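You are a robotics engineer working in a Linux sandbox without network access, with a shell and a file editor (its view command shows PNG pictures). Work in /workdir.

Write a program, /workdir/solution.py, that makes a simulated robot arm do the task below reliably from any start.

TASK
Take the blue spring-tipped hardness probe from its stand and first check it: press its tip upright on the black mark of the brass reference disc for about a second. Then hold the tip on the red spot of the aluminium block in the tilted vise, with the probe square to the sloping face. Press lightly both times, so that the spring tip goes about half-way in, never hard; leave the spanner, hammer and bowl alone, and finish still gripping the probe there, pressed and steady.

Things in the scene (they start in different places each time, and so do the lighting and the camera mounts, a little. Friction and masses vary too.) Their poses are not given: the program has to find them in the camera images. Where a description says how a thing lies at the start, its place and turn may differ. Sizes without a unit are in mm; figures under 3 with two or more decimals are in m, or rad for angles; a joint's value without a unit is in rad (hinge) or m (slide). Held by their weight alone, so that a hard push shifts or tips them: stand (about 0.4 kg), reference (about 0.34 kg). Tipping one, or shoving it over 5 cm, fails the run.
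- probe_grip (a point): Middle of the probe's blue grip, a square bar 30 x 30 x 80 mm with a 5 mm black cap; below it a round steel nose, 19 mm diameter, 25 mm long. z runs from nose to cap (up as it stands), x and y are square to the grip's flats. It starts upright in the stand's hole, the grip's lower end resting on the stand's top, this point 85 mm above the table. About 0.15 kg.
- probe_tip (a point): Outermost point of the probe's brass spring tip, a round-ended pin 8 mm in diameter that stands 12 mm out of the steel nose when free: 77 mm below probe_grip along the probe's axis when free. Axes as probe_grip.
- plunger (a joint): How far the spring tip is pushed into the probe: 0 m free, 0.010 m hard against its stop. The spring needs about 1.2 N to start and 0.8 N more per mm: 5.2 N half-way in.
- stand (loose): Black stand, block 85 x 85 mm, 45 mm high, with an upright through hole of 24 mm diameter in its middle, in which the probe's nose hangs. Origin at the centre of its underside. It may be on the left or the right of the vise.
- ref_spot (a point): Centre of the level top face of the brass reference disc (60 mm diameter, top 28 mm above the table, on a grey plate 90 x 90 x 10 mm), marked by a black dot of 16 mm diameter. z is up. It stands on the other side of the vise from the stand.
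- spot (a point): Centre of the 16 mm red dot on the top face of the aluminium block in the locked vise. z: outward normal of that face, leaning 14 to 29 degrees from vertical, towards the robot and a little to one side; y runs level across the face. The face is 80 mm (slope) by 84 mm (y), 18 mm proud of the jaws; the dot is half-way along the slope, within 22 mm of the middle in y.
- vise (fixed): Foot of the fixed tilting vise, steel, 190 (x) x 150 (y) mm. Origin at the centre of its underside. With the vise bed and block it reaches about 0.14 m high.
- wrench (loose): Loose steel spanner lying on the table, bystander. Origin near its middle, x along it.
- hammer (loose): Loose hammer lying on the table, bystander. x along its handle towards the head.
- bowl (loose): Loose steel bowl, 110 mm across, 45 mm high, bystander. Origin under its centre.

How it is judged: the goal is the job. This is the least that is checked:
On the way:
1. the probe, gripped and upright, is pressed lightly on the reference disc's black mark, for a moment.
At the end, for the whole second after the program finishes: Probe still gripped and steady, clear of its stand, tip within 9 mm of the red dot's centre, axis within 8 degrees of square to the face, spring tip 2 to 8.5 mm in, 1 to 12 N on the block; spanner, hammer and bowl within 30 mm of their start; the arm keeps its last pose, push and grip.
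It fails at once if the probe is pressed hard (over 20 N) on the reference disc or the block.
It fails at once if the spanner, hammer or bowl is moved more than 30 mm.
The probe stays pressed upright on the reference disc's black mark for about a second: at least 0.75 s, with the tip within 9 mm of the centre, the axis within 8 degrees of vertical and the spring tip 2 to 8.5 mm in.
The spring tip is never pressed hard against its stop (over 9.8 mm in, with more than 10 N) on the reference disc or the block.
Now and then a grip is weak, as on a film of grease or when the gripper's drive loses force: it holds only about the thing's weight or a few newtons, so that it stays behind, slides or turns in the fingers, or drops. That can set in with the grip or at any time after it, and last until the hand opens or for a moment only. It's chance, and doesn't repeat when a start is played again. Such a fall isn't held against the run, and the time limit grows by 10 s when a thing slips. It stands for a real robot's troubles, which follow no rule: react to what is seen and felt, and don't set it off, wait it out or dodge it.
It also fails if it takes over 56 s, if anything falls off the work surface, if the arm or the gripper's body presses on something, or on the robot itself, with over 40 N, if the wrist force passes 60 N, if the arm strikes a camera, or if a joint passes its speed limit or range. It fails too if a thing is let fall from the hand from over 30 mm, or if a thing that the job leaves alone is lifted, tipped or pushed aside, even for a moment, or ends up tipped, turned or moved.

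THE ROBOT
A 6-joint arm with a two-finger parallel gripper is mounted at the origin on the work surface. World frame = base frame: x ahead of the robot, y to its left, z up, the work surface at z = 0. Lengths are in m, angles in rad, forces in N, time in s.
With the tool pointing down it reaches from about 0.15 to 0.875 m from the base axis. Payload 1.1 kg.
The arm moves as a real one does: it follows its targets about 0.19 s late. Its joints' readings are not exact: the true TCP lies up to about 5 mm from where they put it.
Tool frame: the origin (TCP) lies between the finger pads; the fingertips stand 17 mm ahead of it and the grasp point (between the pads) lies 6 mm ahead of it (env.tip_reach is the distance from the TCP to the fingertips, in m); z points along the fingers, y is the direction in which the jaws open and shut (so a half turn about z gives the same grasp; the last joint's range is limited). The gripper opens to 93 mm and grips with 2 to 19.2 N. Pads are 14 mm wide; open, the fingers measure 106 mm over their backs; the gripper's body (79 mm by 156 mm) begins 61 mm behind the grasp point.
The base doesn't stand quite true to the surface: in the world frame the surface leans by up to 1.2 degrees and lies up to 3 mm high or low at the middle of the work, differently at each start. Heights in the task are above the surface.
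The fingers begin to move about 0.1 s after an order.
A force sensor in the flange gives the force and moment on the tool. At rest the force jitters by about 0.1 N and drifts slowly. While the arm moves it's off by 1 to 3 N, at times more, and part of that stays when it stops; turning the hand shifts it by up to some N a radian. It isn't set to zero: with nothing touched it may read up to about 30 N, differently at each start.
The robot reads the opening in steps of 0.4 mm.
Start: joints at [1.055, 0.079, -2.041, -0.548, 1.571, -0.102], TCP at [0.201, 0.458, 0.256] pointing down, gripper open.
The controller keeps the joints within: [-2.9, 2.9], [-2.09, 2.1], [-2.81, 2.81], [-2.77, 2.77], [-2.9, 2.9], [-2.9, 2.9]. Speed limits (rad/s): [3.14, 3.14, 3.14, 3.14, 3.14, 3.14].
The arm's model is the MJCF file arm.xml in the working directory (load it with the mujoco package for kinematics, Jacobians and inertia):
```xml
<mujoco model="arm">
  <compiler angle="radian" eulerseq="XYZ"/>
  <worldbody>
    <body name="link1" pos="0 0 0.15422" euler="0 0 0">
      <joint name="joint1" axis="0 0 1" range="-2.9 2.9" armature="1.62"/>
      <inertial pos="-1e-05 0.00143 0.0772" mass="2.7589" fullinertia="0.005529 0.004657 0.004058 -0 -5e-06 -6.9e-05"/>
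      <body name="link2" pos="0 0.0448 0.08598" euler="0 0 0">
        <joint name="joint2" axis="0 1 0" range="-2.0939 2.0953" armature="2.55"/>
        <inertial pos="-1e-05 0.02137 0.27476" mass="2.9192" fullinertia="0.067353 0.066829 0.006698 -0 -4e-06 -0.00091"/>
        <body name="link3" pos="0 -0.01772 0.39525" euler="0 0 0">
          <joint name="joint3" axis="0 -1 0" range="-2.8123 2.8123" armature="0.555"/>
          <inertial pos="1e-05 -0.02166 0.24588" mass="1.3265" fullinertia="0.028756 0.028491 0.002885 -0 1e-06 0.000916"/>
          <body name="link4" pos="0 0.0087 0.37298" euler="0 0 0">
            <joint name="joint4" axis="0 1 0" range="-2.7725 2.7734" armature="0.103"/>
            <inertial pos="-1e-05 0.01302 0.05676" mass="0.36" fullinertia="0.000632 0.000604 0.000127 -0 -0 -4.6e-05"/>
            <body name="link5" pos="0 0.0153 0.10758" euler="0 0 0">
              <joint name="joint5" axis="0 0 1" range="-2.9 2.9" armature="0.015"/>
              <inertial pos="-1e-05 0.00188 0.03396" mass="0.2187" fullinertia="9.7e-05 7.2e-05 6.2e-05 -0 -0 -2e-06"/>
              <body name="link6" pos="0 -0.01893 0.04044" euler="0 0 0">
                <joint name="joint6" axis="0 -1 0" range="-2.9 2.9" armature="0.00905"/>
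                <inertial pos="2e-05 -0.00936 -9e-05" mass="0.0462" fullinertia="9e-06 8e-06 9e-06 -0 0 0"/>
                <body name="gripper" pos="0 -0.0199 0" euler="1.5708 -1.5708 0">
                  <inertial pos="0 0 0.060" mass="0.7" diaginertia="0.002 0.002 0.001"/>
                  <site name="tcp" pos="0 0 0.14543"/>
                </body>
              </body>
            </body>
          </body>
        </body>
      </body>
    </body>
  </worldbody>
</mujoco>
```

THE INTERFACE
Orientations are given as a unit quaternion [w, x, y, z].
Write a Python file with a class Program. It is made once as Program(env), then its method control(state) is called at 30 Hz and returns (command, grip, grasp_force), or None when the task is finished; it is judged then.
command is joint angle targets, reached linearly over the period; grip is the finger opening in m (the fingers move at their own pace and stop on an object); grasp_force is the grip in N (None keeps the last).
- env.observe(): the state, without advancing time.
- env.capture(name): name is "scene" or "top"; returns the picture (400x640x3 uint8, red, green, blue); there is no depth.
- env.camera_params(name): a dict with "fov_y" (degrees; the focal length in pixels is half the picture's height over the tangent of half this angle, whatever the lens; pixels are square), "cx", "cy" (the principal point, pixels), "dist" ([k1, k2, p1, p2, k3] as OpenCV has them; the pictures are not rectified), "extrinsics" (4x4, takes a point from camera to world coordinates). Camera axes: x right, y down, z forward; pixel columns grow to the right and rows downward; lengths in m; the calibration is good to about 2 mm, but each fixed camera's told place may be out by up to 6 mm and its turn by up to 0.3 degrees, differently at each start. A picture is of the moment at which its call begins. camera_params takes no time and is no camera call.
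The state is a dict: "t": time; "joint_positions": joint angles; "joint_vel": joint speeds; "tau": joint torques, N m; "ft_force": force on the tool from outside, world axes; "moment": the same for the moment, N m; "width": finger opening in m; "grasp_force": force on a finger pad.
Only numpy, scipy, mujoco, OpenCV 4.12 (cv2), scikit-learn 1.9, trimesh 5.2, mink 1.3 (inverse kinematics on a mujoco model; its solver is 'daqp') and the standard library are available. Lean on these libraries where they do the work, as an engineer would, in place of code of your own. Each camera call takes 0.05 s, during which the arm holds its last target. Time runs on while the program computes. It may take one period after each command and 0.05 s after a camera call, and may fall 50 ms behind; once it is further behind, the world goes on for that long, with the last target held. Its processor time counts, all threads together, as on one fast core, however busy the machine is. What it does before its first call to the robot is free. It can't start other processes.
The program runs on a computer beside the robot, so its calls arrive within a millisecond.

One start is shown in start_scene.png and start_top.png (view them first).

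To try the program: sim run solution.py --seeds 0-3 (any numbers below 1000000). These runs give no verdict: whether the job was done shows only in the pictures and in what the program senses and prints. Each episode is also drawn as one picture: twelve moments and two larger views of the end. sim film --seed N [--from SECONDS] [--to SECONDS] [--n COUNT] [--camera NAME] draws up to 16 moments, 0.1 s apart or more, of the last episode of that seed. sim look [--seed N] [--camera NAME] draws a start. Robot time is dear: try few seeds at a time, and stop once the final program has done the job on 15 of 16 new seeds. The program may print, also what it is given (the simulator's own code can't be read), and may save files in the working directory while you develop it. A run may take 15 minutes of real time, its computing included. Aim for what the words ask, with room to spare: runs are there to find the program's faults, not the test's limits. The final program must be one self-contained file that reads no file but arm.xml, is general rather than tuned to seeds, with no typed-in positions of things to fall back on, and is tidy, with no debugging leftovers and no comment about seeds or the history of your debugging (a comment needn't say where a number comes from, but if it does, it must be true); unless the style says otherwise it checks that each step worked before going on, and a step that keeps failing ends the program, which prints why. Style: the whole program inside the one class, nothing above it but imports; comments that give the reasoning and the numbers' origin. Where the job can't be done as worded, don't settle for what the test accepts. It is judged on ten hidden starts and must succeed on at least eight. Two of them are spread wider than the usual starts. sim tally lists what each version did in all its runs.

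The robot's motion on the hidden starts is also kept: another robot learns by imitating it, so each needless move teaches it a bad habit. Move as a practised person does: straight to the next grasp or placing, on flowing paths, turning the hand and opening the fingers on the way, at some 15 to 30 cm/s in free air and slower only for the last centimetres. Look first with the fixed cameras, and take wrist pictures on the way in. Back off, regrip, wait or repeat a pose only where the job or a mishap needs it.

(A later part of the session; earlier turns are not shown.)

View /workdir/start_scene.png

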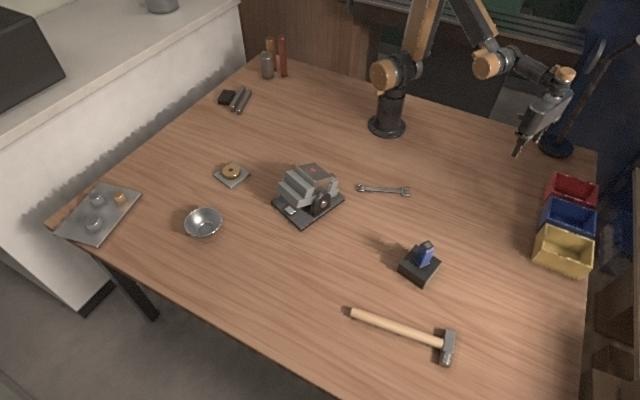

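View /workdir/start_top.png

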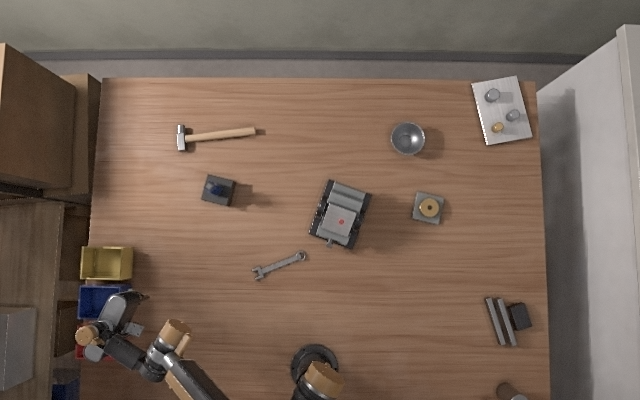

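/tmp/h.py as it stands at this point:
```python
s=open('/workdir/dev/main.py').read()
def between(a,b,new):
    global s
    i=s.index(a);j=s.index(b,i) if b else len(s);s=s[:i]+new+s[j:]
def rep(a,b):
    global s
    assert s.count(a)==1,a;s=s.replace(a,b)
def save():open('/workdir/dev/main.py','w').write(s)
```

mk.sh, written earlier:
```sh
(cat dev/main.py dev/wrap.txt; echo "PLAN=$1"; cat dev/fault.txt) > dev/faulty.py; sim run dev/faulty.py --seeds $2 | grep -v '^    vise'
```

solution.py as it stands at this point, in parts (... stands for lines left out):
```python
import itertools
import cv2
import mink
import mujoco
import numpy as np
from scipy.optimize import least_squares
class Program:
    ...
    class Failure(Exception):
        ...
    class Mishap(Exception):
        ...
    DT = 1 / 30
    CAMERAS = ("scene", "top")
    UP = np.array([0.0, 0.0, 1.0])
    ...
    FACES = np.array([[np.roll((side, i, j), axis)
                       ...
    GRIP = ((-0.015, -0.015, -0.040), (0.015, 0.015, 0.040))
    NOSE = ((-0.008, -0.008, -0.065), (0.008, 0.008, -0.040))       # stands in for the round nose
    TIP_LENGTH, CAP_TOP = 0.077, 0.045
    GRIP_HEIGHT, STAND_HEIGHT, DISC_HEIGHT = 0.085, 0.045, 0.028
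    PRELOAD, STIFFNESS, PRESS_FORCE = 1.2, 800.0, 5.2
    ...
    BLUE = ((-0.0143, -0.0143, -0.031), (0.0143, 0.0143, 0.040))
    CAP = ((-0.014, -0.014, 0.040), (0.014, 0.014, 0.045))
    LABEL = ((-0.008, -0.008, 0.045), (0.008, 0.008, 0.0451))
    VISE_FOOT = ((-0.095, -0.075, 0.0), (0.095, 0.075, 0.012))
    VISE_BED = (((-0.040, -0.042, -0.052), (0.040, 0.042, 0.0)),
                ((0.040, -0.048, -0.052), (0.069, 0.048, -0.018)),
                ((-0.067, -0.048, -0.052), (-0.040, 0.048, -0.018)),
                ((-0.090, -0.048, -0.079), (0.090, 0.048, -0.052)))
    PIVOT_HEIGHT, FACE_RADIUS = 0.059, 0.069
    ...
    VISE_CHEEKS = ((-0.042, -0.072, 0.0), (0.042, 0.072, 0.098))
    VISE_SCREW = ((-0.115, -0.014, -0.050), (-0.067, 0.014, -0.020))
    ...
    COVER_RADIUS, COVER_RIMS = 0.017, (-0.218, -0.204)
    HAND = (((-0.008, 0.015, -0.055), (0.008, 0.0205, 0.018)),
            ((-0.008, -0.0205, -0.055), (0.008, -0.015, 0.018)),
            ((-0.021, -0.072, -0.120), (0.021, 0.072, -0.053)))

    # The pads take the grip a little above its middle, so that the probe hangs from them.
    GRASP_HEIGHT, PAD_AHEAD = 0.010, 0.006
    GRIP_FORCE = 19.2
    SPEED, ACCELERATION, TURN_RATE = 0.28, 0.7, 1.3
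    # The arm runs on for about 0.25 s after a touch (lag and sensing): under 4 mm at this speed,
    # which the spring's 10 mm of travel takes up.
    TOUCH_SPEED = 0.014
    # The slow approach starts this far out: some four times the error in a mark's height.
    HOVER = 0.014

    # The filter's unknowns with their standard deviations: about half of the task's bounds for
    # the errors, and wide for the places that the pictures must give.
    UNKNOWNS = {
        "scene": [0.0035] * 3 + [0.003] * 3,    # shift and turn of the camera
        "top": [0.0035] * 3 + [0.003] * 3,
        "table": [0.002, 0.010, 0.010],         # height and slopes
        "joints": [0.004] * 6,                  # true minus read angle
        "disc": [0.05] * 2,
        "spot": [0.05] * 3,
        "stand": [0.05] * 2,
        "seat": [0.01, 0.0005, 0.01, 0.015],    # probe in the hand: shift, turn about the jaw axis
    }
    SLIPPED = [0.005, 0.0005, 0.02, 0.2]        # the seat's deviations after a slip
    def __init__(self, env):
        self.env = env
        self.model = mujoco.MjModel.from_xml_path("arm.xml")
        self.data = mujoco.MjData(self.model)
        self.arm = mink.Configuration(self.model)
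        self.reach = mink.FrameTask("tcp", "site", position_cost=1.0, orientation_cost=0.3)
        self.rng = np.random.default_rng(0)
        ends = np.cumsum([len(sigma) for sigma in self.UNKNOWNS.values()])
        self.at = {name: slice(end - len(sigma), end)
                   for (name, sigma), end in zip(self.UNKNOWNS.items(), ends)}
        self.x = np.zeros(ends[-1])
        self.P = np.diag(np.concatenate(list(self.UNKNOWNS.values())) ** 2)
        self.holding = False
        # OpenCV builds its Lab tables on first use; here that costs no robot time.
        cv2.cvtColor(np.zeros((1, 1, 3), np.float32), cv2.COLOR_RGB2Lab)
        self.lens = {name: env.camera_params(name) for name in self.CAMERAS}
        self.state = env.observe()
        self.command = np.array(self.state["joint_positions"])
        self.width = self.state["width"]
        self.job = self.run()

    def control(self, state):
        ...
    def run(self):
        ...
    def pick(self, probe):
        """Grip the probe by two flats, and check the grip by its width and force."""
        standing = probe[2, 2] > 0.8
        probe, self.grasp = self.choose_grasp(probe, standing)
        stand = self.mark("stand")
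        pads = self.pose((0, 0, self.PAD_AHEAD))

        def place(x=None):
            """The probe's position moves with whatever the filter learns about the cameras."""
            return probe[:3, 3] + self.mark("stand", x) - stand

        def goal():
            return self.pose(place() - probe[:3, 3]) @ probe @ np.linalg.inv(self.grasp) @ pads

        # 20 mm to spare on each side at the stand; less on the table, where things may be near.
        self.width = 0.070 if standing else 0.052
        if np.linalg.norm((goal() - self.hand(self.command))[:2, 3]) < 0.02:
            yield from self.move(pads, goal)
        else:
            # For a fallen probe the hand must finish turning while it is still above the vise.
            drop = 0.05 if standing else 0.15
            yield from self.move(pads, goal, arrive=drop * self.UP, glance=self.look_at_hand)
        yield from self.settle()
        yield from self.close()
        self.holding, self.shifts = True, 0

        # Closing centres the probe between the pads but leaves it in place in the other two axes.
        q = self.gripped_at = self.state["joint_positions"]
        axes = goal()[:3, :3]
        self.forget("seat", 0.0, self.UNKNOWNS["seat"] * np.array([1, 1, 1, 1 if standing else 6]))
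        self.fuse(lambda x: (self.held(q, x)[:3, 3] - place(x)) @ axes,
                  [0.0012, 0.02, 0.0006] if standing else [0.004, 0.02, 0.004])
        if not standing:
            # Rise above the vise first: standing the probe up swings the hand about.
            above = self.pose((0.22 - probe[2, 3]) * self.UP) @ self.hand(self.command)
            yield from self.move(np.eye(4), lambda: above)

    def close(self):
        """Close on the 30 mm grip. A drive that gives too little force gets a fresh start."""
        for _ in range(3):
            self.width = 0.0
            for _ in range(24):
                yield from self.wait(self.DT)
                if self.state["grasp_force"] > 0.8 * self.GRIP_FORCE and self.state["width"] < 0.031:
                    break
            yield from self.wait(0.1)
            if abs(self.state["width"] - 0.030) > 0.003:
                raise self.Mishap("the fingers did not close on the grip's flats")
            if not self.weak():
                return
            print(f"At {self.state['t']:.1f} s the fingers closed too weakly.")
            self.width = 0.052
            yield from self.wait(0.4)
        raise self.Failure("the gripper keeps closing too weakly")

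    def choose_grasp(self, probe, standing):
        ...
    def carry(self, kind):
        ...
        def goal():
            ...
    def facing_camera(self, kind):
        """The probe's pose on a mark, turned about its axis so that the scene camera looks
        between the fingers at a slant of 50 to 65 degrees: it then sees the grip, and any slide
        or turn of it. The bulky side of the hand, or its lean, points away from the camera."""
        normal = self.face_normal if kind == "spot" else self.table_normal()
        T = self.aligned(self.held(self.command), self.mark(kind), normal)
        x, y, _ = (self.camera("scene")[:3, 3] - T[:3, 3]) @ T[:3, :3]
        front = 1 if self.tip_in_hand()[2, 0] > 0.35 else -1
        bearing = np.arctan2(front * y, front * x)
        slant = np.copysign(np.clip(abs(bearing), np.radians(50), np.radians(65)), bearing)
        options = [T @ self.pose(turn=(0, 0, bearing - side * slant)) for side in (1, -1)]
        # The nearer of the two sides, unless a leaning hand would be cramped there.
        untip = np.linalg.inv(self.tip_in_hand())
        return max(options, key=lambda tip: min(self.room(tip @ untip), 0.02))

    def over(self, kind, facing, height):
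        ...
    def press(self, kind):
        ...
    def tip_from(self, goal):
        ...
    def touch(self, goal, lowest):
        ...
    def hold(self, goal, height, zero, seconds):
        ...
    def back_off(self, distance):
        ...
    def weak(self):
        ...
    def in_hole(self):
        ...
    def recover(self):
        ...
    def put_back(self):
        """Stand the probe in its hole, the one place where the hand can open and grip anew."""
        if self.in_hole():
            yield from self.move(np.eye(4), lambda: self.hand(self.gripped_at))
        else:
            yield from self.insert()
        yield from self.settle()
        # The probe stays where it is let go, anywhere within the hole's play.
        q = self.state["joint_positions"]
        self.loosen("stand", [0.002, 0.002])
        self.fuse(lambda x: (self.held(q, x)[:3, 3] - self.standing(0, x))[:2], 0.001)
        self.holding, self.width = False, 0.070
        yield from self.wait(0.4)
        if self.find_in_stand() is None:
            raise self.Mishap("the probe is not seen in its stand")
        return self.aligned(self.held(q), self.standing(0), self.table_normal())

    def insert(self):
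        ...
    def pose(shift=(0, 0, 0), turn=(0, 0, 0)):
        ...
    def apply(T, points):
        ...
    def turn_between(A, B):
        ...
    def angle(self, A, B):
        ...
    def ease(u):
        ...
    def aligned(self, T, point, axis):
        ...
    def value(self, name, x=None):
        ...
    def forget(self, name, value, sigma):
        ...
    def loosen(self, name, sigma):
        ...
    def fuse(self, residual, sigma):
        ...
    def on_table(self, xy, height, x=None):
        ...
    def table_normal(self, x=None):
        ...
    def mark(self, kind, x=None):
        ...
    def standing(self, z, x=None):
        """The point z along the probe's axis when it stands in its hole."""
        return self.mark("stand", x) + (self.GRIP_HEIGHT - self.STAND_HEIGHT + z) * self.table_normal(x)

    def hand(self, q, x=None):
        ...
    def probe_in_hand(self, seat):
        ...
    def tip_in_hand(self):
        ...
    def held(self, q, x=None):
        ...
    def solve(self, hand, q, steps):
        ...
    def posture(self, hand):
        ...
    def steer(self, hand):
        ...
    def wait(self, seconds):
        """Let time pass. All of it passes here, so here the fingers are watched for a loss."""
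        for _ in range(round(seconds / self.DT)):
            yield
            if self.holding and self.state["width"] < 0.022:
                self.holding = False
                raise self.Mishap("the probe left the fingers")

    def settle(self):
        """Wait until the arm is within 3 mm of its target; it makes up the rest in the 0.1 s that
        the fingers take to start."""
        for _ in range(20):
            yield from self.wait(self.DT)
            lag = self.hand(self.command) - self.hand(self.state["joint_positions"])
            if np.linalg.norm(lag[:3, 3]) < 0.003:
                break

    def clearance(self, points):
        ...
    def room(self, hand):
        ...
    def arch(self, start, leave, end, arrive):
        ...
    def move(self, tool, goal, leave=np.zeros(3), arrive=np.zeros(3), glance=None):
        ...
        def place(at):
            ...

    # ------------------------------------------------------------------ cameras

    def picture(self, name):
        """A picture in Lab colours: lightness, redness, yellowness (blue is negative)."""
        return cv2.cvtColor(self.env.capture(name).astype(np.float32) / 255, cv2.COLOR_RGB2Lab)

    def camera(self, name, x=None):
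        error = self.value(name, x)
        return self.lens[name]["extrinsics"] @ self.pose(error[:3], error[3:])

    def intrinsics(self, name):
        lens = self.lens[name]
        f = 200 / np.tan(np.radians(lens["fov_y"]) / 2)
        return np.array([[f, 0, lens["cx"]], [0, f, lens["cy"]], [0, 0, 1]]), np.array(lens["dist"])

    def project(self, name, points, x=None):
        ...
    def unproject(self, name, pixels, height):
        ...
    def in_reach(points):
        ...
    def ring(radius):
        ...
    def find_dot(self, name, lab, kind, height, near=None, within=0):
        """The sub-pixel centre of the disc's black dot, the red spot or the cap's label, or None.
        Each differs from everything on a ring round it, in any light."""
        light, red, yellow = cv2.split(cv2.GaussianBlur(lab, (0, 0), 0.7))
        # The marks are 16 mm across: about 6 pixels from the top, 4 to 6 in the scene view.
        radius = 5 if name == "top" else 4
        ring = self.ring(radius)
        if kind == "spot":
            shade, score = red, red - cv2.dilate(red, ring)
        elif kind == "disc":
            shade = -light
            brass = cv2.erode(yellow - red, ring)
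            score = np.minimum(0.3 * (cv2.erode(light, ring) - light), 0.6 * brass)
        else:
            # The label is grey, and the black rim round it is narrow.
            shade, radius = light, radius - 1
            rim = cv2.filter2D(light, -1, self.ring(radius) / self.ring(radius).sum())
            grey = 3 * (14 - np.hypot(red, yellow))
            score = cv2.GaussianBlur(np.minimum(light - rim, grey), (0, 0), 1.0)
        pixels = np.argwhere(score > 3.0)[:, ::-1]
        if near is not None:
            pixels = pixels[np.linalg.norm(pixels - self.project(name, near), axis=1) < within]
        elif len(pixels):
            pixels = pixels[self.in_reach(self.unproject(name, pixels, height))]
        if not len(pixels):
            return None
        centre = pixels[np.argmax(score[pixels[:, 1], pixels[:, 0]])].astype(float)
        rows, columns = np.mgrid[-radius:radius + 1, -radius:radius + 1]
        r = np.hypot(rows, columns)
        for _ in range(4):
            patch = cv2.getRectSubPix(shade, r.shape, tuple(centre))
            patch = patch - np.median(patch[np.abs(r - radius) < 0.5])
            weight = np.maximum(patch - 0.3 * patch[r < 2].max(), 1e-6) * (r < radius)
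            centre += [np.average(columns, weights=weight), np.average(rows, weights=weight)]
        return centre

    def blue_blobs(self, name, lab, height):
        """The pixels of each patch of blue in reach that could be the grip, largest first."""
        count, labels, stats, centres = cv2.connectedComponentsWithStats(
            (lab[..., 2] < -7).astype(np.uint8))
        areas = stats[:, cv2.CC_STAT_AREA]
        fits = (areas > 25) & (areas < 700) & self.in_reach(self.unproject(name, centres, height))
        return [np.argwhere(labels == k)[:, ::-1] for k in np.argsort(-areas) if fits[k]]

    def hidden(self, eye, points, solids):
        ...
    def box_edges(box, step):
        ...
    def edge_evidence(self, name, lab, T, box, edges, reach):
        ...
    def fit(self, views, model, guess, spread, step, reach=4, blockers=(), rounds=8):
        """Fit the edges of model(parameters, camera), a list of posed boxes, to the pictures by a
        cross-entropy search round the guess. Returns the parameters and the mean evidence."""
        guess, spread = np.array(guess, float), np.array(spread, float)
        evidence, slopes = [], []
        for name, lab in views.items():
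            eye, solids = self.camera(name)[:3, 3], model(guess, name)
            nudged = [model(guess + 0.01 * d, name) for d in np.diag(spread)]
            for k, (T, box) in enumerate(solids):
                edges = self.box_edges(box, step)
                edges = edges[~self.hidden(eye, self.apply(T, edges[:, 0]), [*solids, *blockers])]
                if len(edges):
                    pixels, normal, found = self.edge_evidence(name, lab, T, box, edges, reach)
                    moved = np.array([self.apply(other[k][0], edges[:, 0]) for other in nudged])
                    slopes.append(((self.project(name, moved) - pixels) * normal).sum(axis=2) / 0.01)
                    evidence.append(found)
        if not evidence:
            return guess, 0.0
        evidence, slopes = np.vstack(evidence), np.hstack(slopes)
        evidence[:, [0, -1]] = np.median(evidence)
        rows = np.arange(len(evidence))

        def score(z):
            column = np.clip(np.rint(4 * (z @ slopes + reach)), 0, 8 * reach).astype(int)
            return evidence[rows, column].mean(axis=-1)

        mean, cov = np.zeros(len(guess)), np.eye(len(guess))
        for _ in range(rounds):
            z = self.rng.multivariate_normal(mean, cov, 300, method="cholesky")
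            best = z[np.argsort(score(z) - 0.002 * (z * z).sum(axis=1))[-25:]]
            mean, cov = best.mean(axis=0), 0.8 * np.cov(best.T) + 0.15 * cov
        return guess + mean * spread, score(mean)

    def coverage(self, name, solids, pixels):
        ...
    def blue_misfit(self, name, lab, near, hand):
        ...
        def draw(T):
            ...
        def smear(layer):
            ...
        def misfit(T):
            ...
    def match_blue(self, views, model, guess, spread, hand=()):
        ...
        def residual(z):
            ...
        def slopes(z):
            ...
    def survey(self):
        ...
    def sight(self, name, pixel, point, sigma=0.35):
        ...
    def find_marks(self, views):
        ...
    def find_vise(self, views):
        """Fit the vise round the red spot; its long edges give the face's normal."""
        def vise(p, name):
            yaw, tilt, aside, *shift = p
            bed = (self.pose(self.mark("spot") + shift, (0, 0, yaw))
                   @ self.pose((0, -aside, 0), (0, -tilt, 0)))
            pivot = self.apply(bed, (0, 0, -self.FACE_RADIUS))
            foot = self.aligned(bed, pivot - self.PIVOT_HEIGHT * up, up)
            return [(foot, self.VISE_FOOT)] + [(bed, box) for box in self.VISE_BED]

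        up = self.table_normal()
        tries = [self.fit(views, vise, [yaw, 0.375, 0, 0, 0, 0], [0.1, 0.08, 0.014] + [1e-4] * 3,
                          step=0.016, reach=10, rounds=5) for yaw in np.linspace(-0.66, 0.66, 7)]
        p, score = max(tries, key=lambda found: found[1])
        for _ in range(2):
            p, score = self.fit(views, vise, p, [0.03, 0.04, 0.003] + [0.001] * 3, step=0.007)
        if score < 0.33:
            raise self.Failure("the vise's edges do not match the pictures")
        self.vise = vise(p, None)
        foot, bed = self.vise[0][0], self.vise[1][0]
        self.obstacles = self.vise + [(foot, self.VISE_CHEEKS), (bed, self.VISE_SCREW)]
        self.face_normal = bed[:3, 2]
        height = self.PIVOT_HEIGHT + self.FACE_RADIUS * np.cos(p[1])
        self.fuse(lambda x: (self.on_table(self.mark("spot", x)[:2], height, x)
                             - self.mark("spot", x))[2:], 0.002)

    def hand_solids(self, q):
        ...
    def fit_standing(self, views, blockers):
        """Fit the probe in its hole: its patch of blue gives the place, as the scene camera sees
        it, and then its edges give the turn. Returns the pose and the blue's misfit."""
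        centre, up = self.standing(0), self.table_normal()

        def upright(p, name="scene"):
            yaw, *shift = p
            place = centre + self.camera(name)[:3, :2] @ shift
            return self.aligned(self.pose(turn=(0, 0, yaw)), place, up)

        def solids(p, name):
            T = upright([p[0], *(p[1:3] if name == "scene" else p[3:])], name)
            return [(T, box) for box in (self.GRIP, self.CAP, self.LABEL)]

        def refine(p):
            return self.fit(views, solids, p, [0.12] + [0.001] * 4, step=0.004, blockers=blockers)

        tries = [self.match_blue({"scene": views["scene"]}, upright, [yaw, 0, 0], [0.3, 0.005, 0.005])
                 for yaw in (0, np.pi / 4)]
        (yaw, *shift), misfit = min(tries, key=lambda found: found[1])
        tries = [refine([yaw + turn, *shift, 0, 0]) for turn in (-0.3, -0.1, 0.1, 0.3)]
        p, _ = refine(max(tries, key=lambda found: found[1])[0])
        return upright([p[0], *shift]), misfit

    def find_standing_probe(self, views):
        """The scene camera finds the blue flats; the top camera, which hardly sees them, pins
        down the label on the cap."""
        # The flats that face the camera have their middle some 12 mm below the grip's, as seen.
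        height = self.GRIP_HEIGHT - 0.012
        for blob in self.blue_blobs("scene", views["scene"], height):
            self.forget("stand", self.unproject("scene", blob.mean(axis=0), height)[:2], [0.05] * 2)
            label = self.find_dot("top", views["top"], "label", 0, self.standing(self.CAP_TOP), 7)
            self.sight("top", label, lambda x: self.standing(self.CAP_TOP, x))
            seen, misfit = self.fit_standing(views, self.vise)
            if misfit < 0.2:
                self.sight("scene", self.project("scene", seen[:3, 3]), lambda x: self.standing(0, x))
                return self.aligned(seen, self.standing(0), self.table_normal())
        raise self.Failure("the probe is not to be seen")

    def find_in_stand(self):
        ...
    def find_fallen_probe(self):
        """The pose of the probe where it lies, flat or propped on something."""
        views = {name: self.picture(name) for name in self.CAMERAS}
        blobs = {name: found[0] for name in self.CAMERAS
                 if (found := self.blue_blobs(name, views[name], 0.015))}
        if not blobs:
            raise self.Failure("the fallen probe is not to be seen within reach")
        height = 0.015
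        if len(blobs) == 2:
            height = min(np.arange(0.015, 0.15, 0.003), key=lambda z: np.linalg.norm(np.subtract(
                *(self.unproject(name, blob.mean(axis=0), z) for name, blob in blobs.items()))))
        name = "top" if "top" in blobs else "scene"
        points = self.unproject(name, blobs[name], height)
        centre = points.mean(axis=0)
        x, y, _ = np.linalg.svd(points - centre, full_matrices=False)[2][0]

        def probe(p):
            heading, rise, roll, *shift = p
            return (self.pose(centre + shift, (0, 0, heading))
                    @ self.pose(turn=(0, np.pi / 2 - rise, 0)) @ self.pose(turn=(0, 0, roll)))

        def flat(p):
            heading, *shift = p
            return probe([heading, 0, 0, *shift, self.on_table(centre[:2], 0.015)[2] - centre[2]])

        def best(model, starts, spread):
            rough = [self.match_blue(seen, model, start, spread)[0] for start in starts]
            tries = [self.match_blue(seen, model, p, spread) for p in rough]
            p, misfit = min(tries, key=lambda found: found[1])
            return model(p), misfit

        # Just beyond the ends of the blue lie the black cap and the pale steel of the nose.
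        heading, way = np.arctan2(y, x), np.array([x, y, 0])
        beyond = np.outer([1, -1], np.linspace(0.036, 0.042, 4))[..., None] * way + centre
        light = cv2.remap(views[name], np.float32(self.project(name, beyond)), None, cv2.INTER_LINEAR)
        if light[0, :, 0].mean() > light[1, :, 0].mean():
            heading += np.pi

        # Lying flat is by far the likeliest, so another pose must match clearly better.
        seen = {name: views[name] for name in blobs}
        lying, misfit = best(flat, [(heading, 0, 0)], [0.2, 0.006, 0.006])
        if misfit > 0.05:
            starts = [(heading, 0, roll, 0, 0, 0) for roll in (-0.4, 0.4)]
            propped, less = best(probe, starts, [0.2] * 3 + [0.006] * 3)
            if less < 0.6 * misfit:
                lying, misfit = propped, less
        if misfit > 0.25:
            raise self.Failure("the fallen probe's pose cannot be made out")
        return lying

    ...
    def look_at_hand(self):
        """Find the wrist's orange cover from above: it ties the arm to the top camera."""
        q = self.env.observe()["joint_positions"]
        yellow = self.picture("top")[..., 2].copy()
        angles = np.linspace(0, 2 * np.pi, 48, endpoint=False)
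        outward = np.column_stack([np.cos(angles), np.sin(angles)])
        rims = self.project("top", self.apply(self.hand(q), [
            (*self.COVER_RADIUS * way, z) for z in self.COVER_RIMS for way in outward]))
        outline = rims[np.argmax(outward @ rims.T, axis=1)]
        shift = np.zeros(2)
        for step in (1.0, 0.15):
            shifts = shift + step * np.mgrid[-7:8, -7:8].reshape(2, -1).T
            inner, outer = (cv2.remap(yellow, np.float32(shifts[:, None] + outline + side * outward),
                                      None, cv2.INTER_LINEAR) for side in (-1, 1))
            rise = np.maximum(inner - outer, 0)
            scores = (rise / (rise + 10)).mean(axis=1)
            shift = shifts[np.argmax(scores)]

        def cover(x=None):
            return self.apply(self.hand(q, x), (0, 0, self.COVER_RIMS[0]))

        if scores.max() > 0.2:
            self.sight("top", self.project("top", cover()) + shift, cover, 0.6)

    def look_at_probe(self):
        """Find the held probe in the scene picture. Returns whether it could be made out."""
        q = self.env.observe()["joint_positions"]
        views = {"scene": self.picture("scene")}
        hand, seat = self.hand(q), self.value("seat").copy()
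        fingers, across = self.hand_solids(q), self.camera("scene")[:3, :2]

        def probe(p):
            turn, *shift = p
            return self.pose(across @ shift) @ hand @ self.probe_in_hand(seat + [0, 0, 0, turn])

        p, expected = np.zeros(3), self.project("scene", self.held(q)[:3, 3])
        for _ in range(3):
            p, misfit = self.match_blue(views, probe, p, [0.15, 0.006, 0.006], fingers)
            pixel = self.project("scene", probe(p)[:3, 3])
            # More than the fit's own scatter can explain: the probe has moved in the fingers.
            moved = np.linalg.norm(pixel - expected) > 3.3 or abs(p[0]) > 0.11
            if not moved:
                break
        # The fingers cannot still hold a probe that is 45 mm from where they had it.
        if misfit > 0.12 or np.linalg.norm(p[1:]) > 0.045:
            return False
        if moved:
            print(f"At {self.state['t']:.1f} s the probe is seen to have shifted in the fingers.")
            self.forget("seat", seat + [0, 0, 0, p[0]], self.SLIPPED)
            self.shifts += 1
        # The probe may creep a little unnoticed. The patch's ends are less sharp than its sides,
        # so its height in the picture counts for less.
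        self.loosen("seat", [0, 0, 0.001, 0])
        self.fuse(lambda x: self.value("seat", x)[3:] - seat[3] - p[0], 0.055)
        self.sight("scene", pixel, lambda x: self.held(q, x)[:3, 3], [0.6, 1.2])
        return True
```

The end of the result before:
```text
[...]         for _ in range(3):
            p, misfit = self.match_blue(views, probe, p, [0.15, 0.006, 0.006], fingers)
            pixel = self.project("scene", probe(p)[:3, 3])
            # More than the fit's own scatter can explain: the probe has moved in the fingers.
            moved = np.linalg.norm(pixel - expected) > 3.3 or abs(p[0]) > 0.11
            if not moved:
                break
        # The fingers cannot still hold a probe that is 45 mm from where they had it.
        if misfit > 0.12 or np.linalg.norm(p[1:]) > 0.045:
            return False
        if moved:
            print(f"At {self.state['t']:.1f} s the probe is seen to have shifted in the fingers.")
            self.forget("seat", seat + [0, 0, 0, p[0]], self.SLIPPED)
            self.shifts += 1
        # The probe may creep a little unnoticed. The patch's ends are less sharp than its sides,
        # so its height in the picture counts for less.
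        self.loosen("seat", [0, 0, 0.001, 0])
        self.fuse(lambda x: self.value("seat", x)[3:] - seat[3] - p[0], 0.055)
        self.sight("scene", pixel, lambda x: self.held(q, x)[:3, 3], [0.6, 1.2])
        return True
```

```bash
cd /workdir; cat > /tmp/ed.py <<'E'
from h import *
rep('''            yield from self.move(np.eye(4), lambda: self.hand(self.gripped_at))
        else:
            yield from self.insert()
        yield from self.settle()
''','''            yield from self.halt(0.3)
            tip = self.hand(self.command) @ self.tip_in_hand()
            risen = (self.held(self.command)[:3, 3] - self.standing(0))[2]
            yield from self.touch(tip @ self.pose((0, 0, -self.HOVER)), self.HOVER - risen)
        else:
            yield from self.insert()
        yield from self.halt(0.1)
''')
rep("q = self.gripped_at = self.state","q = self.state")
rep("    def settle(",'''    def halt(self, seconds):
        """Stop where the arm is, not where it was last sent."""
        self.command = np.array(self.state["joint_positions"])
        yield from self.wait(seconds)

    def settle(''')
rep("slant of 50 to 65 degrees","slant of 48 to 58 degrees");rep("np.radians(50), np.radians(65)","np.radians(48), np.radians(58)")
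rep("some four times the error in a mark's height","well beyond the few mm of error in a mark's height")
rep("    }\n\n    SLIPPED","    }\n    SLIPPED")
rep('''    GRIP_FORCE = 19.2
    SPEED,''','''    # The probe is sturdy, so it gets the gripper's full force.
    GRIP_FORCE = 19.2
    # A practised pace (m/s, m/s2, rad/s); the ramps add under a tenth to the probe's weight.
    SPEED,''')
rep("        self.holding = False\n        # OpenCV","""        # Filled in by the survey: the middle of the work, the vise as seen and as an obstacle.
        self.middle = self.vise = self.obstacles = self.face_normal = None
        # The grip: the probe's planned pose in the hand, and how often it was seen to shift.
        self.holding, self.grasp, self.shifts = False, None, 0
        # OpenCV""")
rep('''                if self.state["grasp_force"] > 0.8 * self.GRIP_FORCE and self.state["width"] < 0.031:''','''                if not self.weak() and self.state["width"] < 0.031:''')
rep('''        return self.mark("stand", x) + (self.GRIP_HEIGHT - self.STAND_HEIGHT + z) * self.table_normal(x)''','''        above_mouth = self.GRIP_HEIGHT - self.STAND_HEIGHT + z
        return self.mark("stand", x) + above_mouth * self.table_normal(x)''')
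rep('''        return np.array([[f, 0, lens["cx"]], [0, f, lens["cy"]], [0, 0, 1]]), np.array(lens["dist"])''','''        matrix = np.array([[f, 0, lens["cx"]], [0, f, lens["cy"]], [0, 0, 1]])
        return matrix, np.array(lens["dist"])''')
rep('''                    slopes.append(((self.project(name, moved) - pixels) * normal).sum(axis=2) / 0.01)''','''                    travel = (self.project(name, moved) - pixels) / 0.01
                    slopes.append((travel * normal).sum(axis=2))''')
rep('''        tries = [self.match_blue({"scene": views["scene"]}, upright,''','''        scene = {"scene": views["scene"]}
        tries = [self.match_blue(scene, upright,''')
rep('''                self.sight("scene", self.project("scene", seen[:3, 3]), lambda''','''                pixel = self.project("scene", seen[:3, 3])
                self.sight("scene", pixel, lambda''')
rep('''        light = cv2.remap(views[name], np.float32(self.project(name, beyond)), None,''','''        pixels = np.float32(self.project(name, beyond))
        light = cv2.remap(views[name], pixels, None,''')
rep('''            inner, outer = (cv2.remap(yellow, np.float32(shifts[:, None] + outline + side * outward),
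                                      None, cv2.INTER_LINEAR) for side in (-1, 1))''','''            outlines = shifts[:, None] + outline
            inner, outer = (cv2.remap(yellow, np.float32(outlines + side * outward),
                                      None, cv2.INTER_LINEAR) for side in (-1, 1))''')
rep("        shift = np.zeros(2)\n        for step","        # Slide the expected outline, coarsely then finely, to where its inside is yellowest.\n        shift = np.zeros(2)\n        for step")
rep("        if scores.max() > 0.2:","        # The cover mostly scores 0.25 to 0.45; a fainter match is not worth trusting.\n        if scores.max() > 0.2:")
rep("        if score < 0.33:\n            raise","        # The true pose scores about 0.5, a wrong turn about 0.3.\n        if score < 0.36:\n            raise")
rep("        tries = [self.fit(views, vise, [yaw","        # Start from the middle of the task's range of tilt (0.375 rad), turned up to 38 degrees.\n        tries = [self.fit(views, vise, [yaw")
rep("        count, labels, stats","        # Wood is yellow (b about +18) and the metals grey, so b under -7 is blue even in shade.\n        _, labels, stats")
rep("        pixels = np.argwhere(score > 3.0)","        # True marks score about 4 or more.\n        pixels = np.argwhere(score > 3.0)")
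rep("        # The fingers cannot still hold","        # A true match leaves a few hundredths unexplained.\n        # The fingers cannot still hold")
rep('''    def camera(self, name, x=None):
''','''    def camera(self, name, x=None):
        """The camera's pose: as told, corrected by the filter."""
''')
s=s.replace("        # True marks score about 4 or more.\n","")
save()
E
python /tmp/ed.py; grep -v '#DBG' dev/main.py > solution.py; awk 'length>100{print FILENAME": "FNR": "length}' solution.py
python - <<'E'
import cv2,numpy as np
print(np.median(cv2.cvtColor(np.float32(cv2.imread('/workdir/start_top.png')[100:350,150:480])/255,cv2.COLOR_BGR2Lab)[...,2]))
s=open('dev/fault.txt').read()
s=s.replace("st=dict(st,grasp_force=19.2)","st=dict(st,grasp_force=4. if kind=='drive' else 19.2)").replace("kind=='weak'","kind in('weak','drive')")
open('dev/fault.txt','w').write(s)
E
sh dev/mk.sh "{5273807:('belief',1.0),8496269:('drive',.25)}" 9-10
```

```text
16.328125
seed 9: ran (15.47 s, 0.24 s of it while the program computed)
  peaks (forces smoothed over 0.04 s; joint_speed as a share of its limit): {'wrist_N': 3.96, 'joint_speed': 0.38}
  printed:
    probe [43. 43.] [-0.002 -0.003] 0.016
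    hand [-0.85 -1.15] 0.38
    At 3.3 s the grip went weak as the probe left its stand.
    probe [39. 38.] [-0.0009 -0.0026] 0.039
    held [ 0.12 -0.4 ] 0.1 0.019 [-0.3 -0.   0.4 -0. ]
    hand [-0.4   0.85] 0.37
    held [-0.08 -0.49] 0.8 0.026 [-0.4  0.   0.1  0.1]
    held [-0.22 -0.69] -0.1 0.026 [-0.5 -0.  -0.1  1. ]
    On the disc: 5.3 N, 0.5 mm and 0.0 degrees off.
    held [-0.2  -0.15] -0.1 0.021 [-1.  -0.   1.2  0.9]
    hand [-0.15  0.15] 0.32
    held [-0.72 -0.21] -1.9 0.028 [-1.2 -0.   1.3  0.7]
    held [-0.56 -0.1 ] 0.9 0.018 [-1.7 -0.   1.6 -1.1]
    On the spot: 4.8 N, 0.8 mm and 0.1 degrees off.
    FILE data/r_8496269.pkl
seed 10: ran (13.74 s, 0.23 s of it while the program computed)
  peaks (forces smoothed over 0.04 s; joint_speed as a share of its limit): {'wrist_N': 4.38, 'joint_speed': 0.29}
  printed:
    probe [-11.  -8.] [ 0.0003 -0.0023] 0.011
    hand [ 0.3 -0.7] 0.35
    held [1.41 3.25] -13.3 0.016 [ 1.00e-01 -0.00e+00 -1.73e+01  2.50e+02]
    At 5.0 s the probe is seen to have shifted in the fingers.
    hand [-0.7   1.45] 0.39
    held [0.32 0.11] 0.1 0.02 [-1.   0.  -6.  18.4]
    held [ 0.01 -0.58] -0.6 0.024 [-0.7  0.  -5.8 21. ]
    On the disc: 5.3 N, 0.3 mm and 0.2 degrees off.
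    held [-0.13  0.26] 1.1 0.018 [-1.3 -0.  -4.9 17.1]
    hand [ 0.45 -0.3 ] 0.42
    held [-0.44  0.72] 0.3 0.028 [-1.1 -0.  -4.7 21.4]
    held [-0.31  0.6 ] -0.3 0.033 [-1.2 -0.  -3.5 22.3]
    On the spot: 4.9 N, 0.6 mm and 0.1 degrees off.
    FILE data/r_5273807.pkl
seed 9 drawn, picture: /workdir/pics/film_41_9.png
seed 10 drawn, picture: /workdir/pics/film_41_10.png
2 run
```

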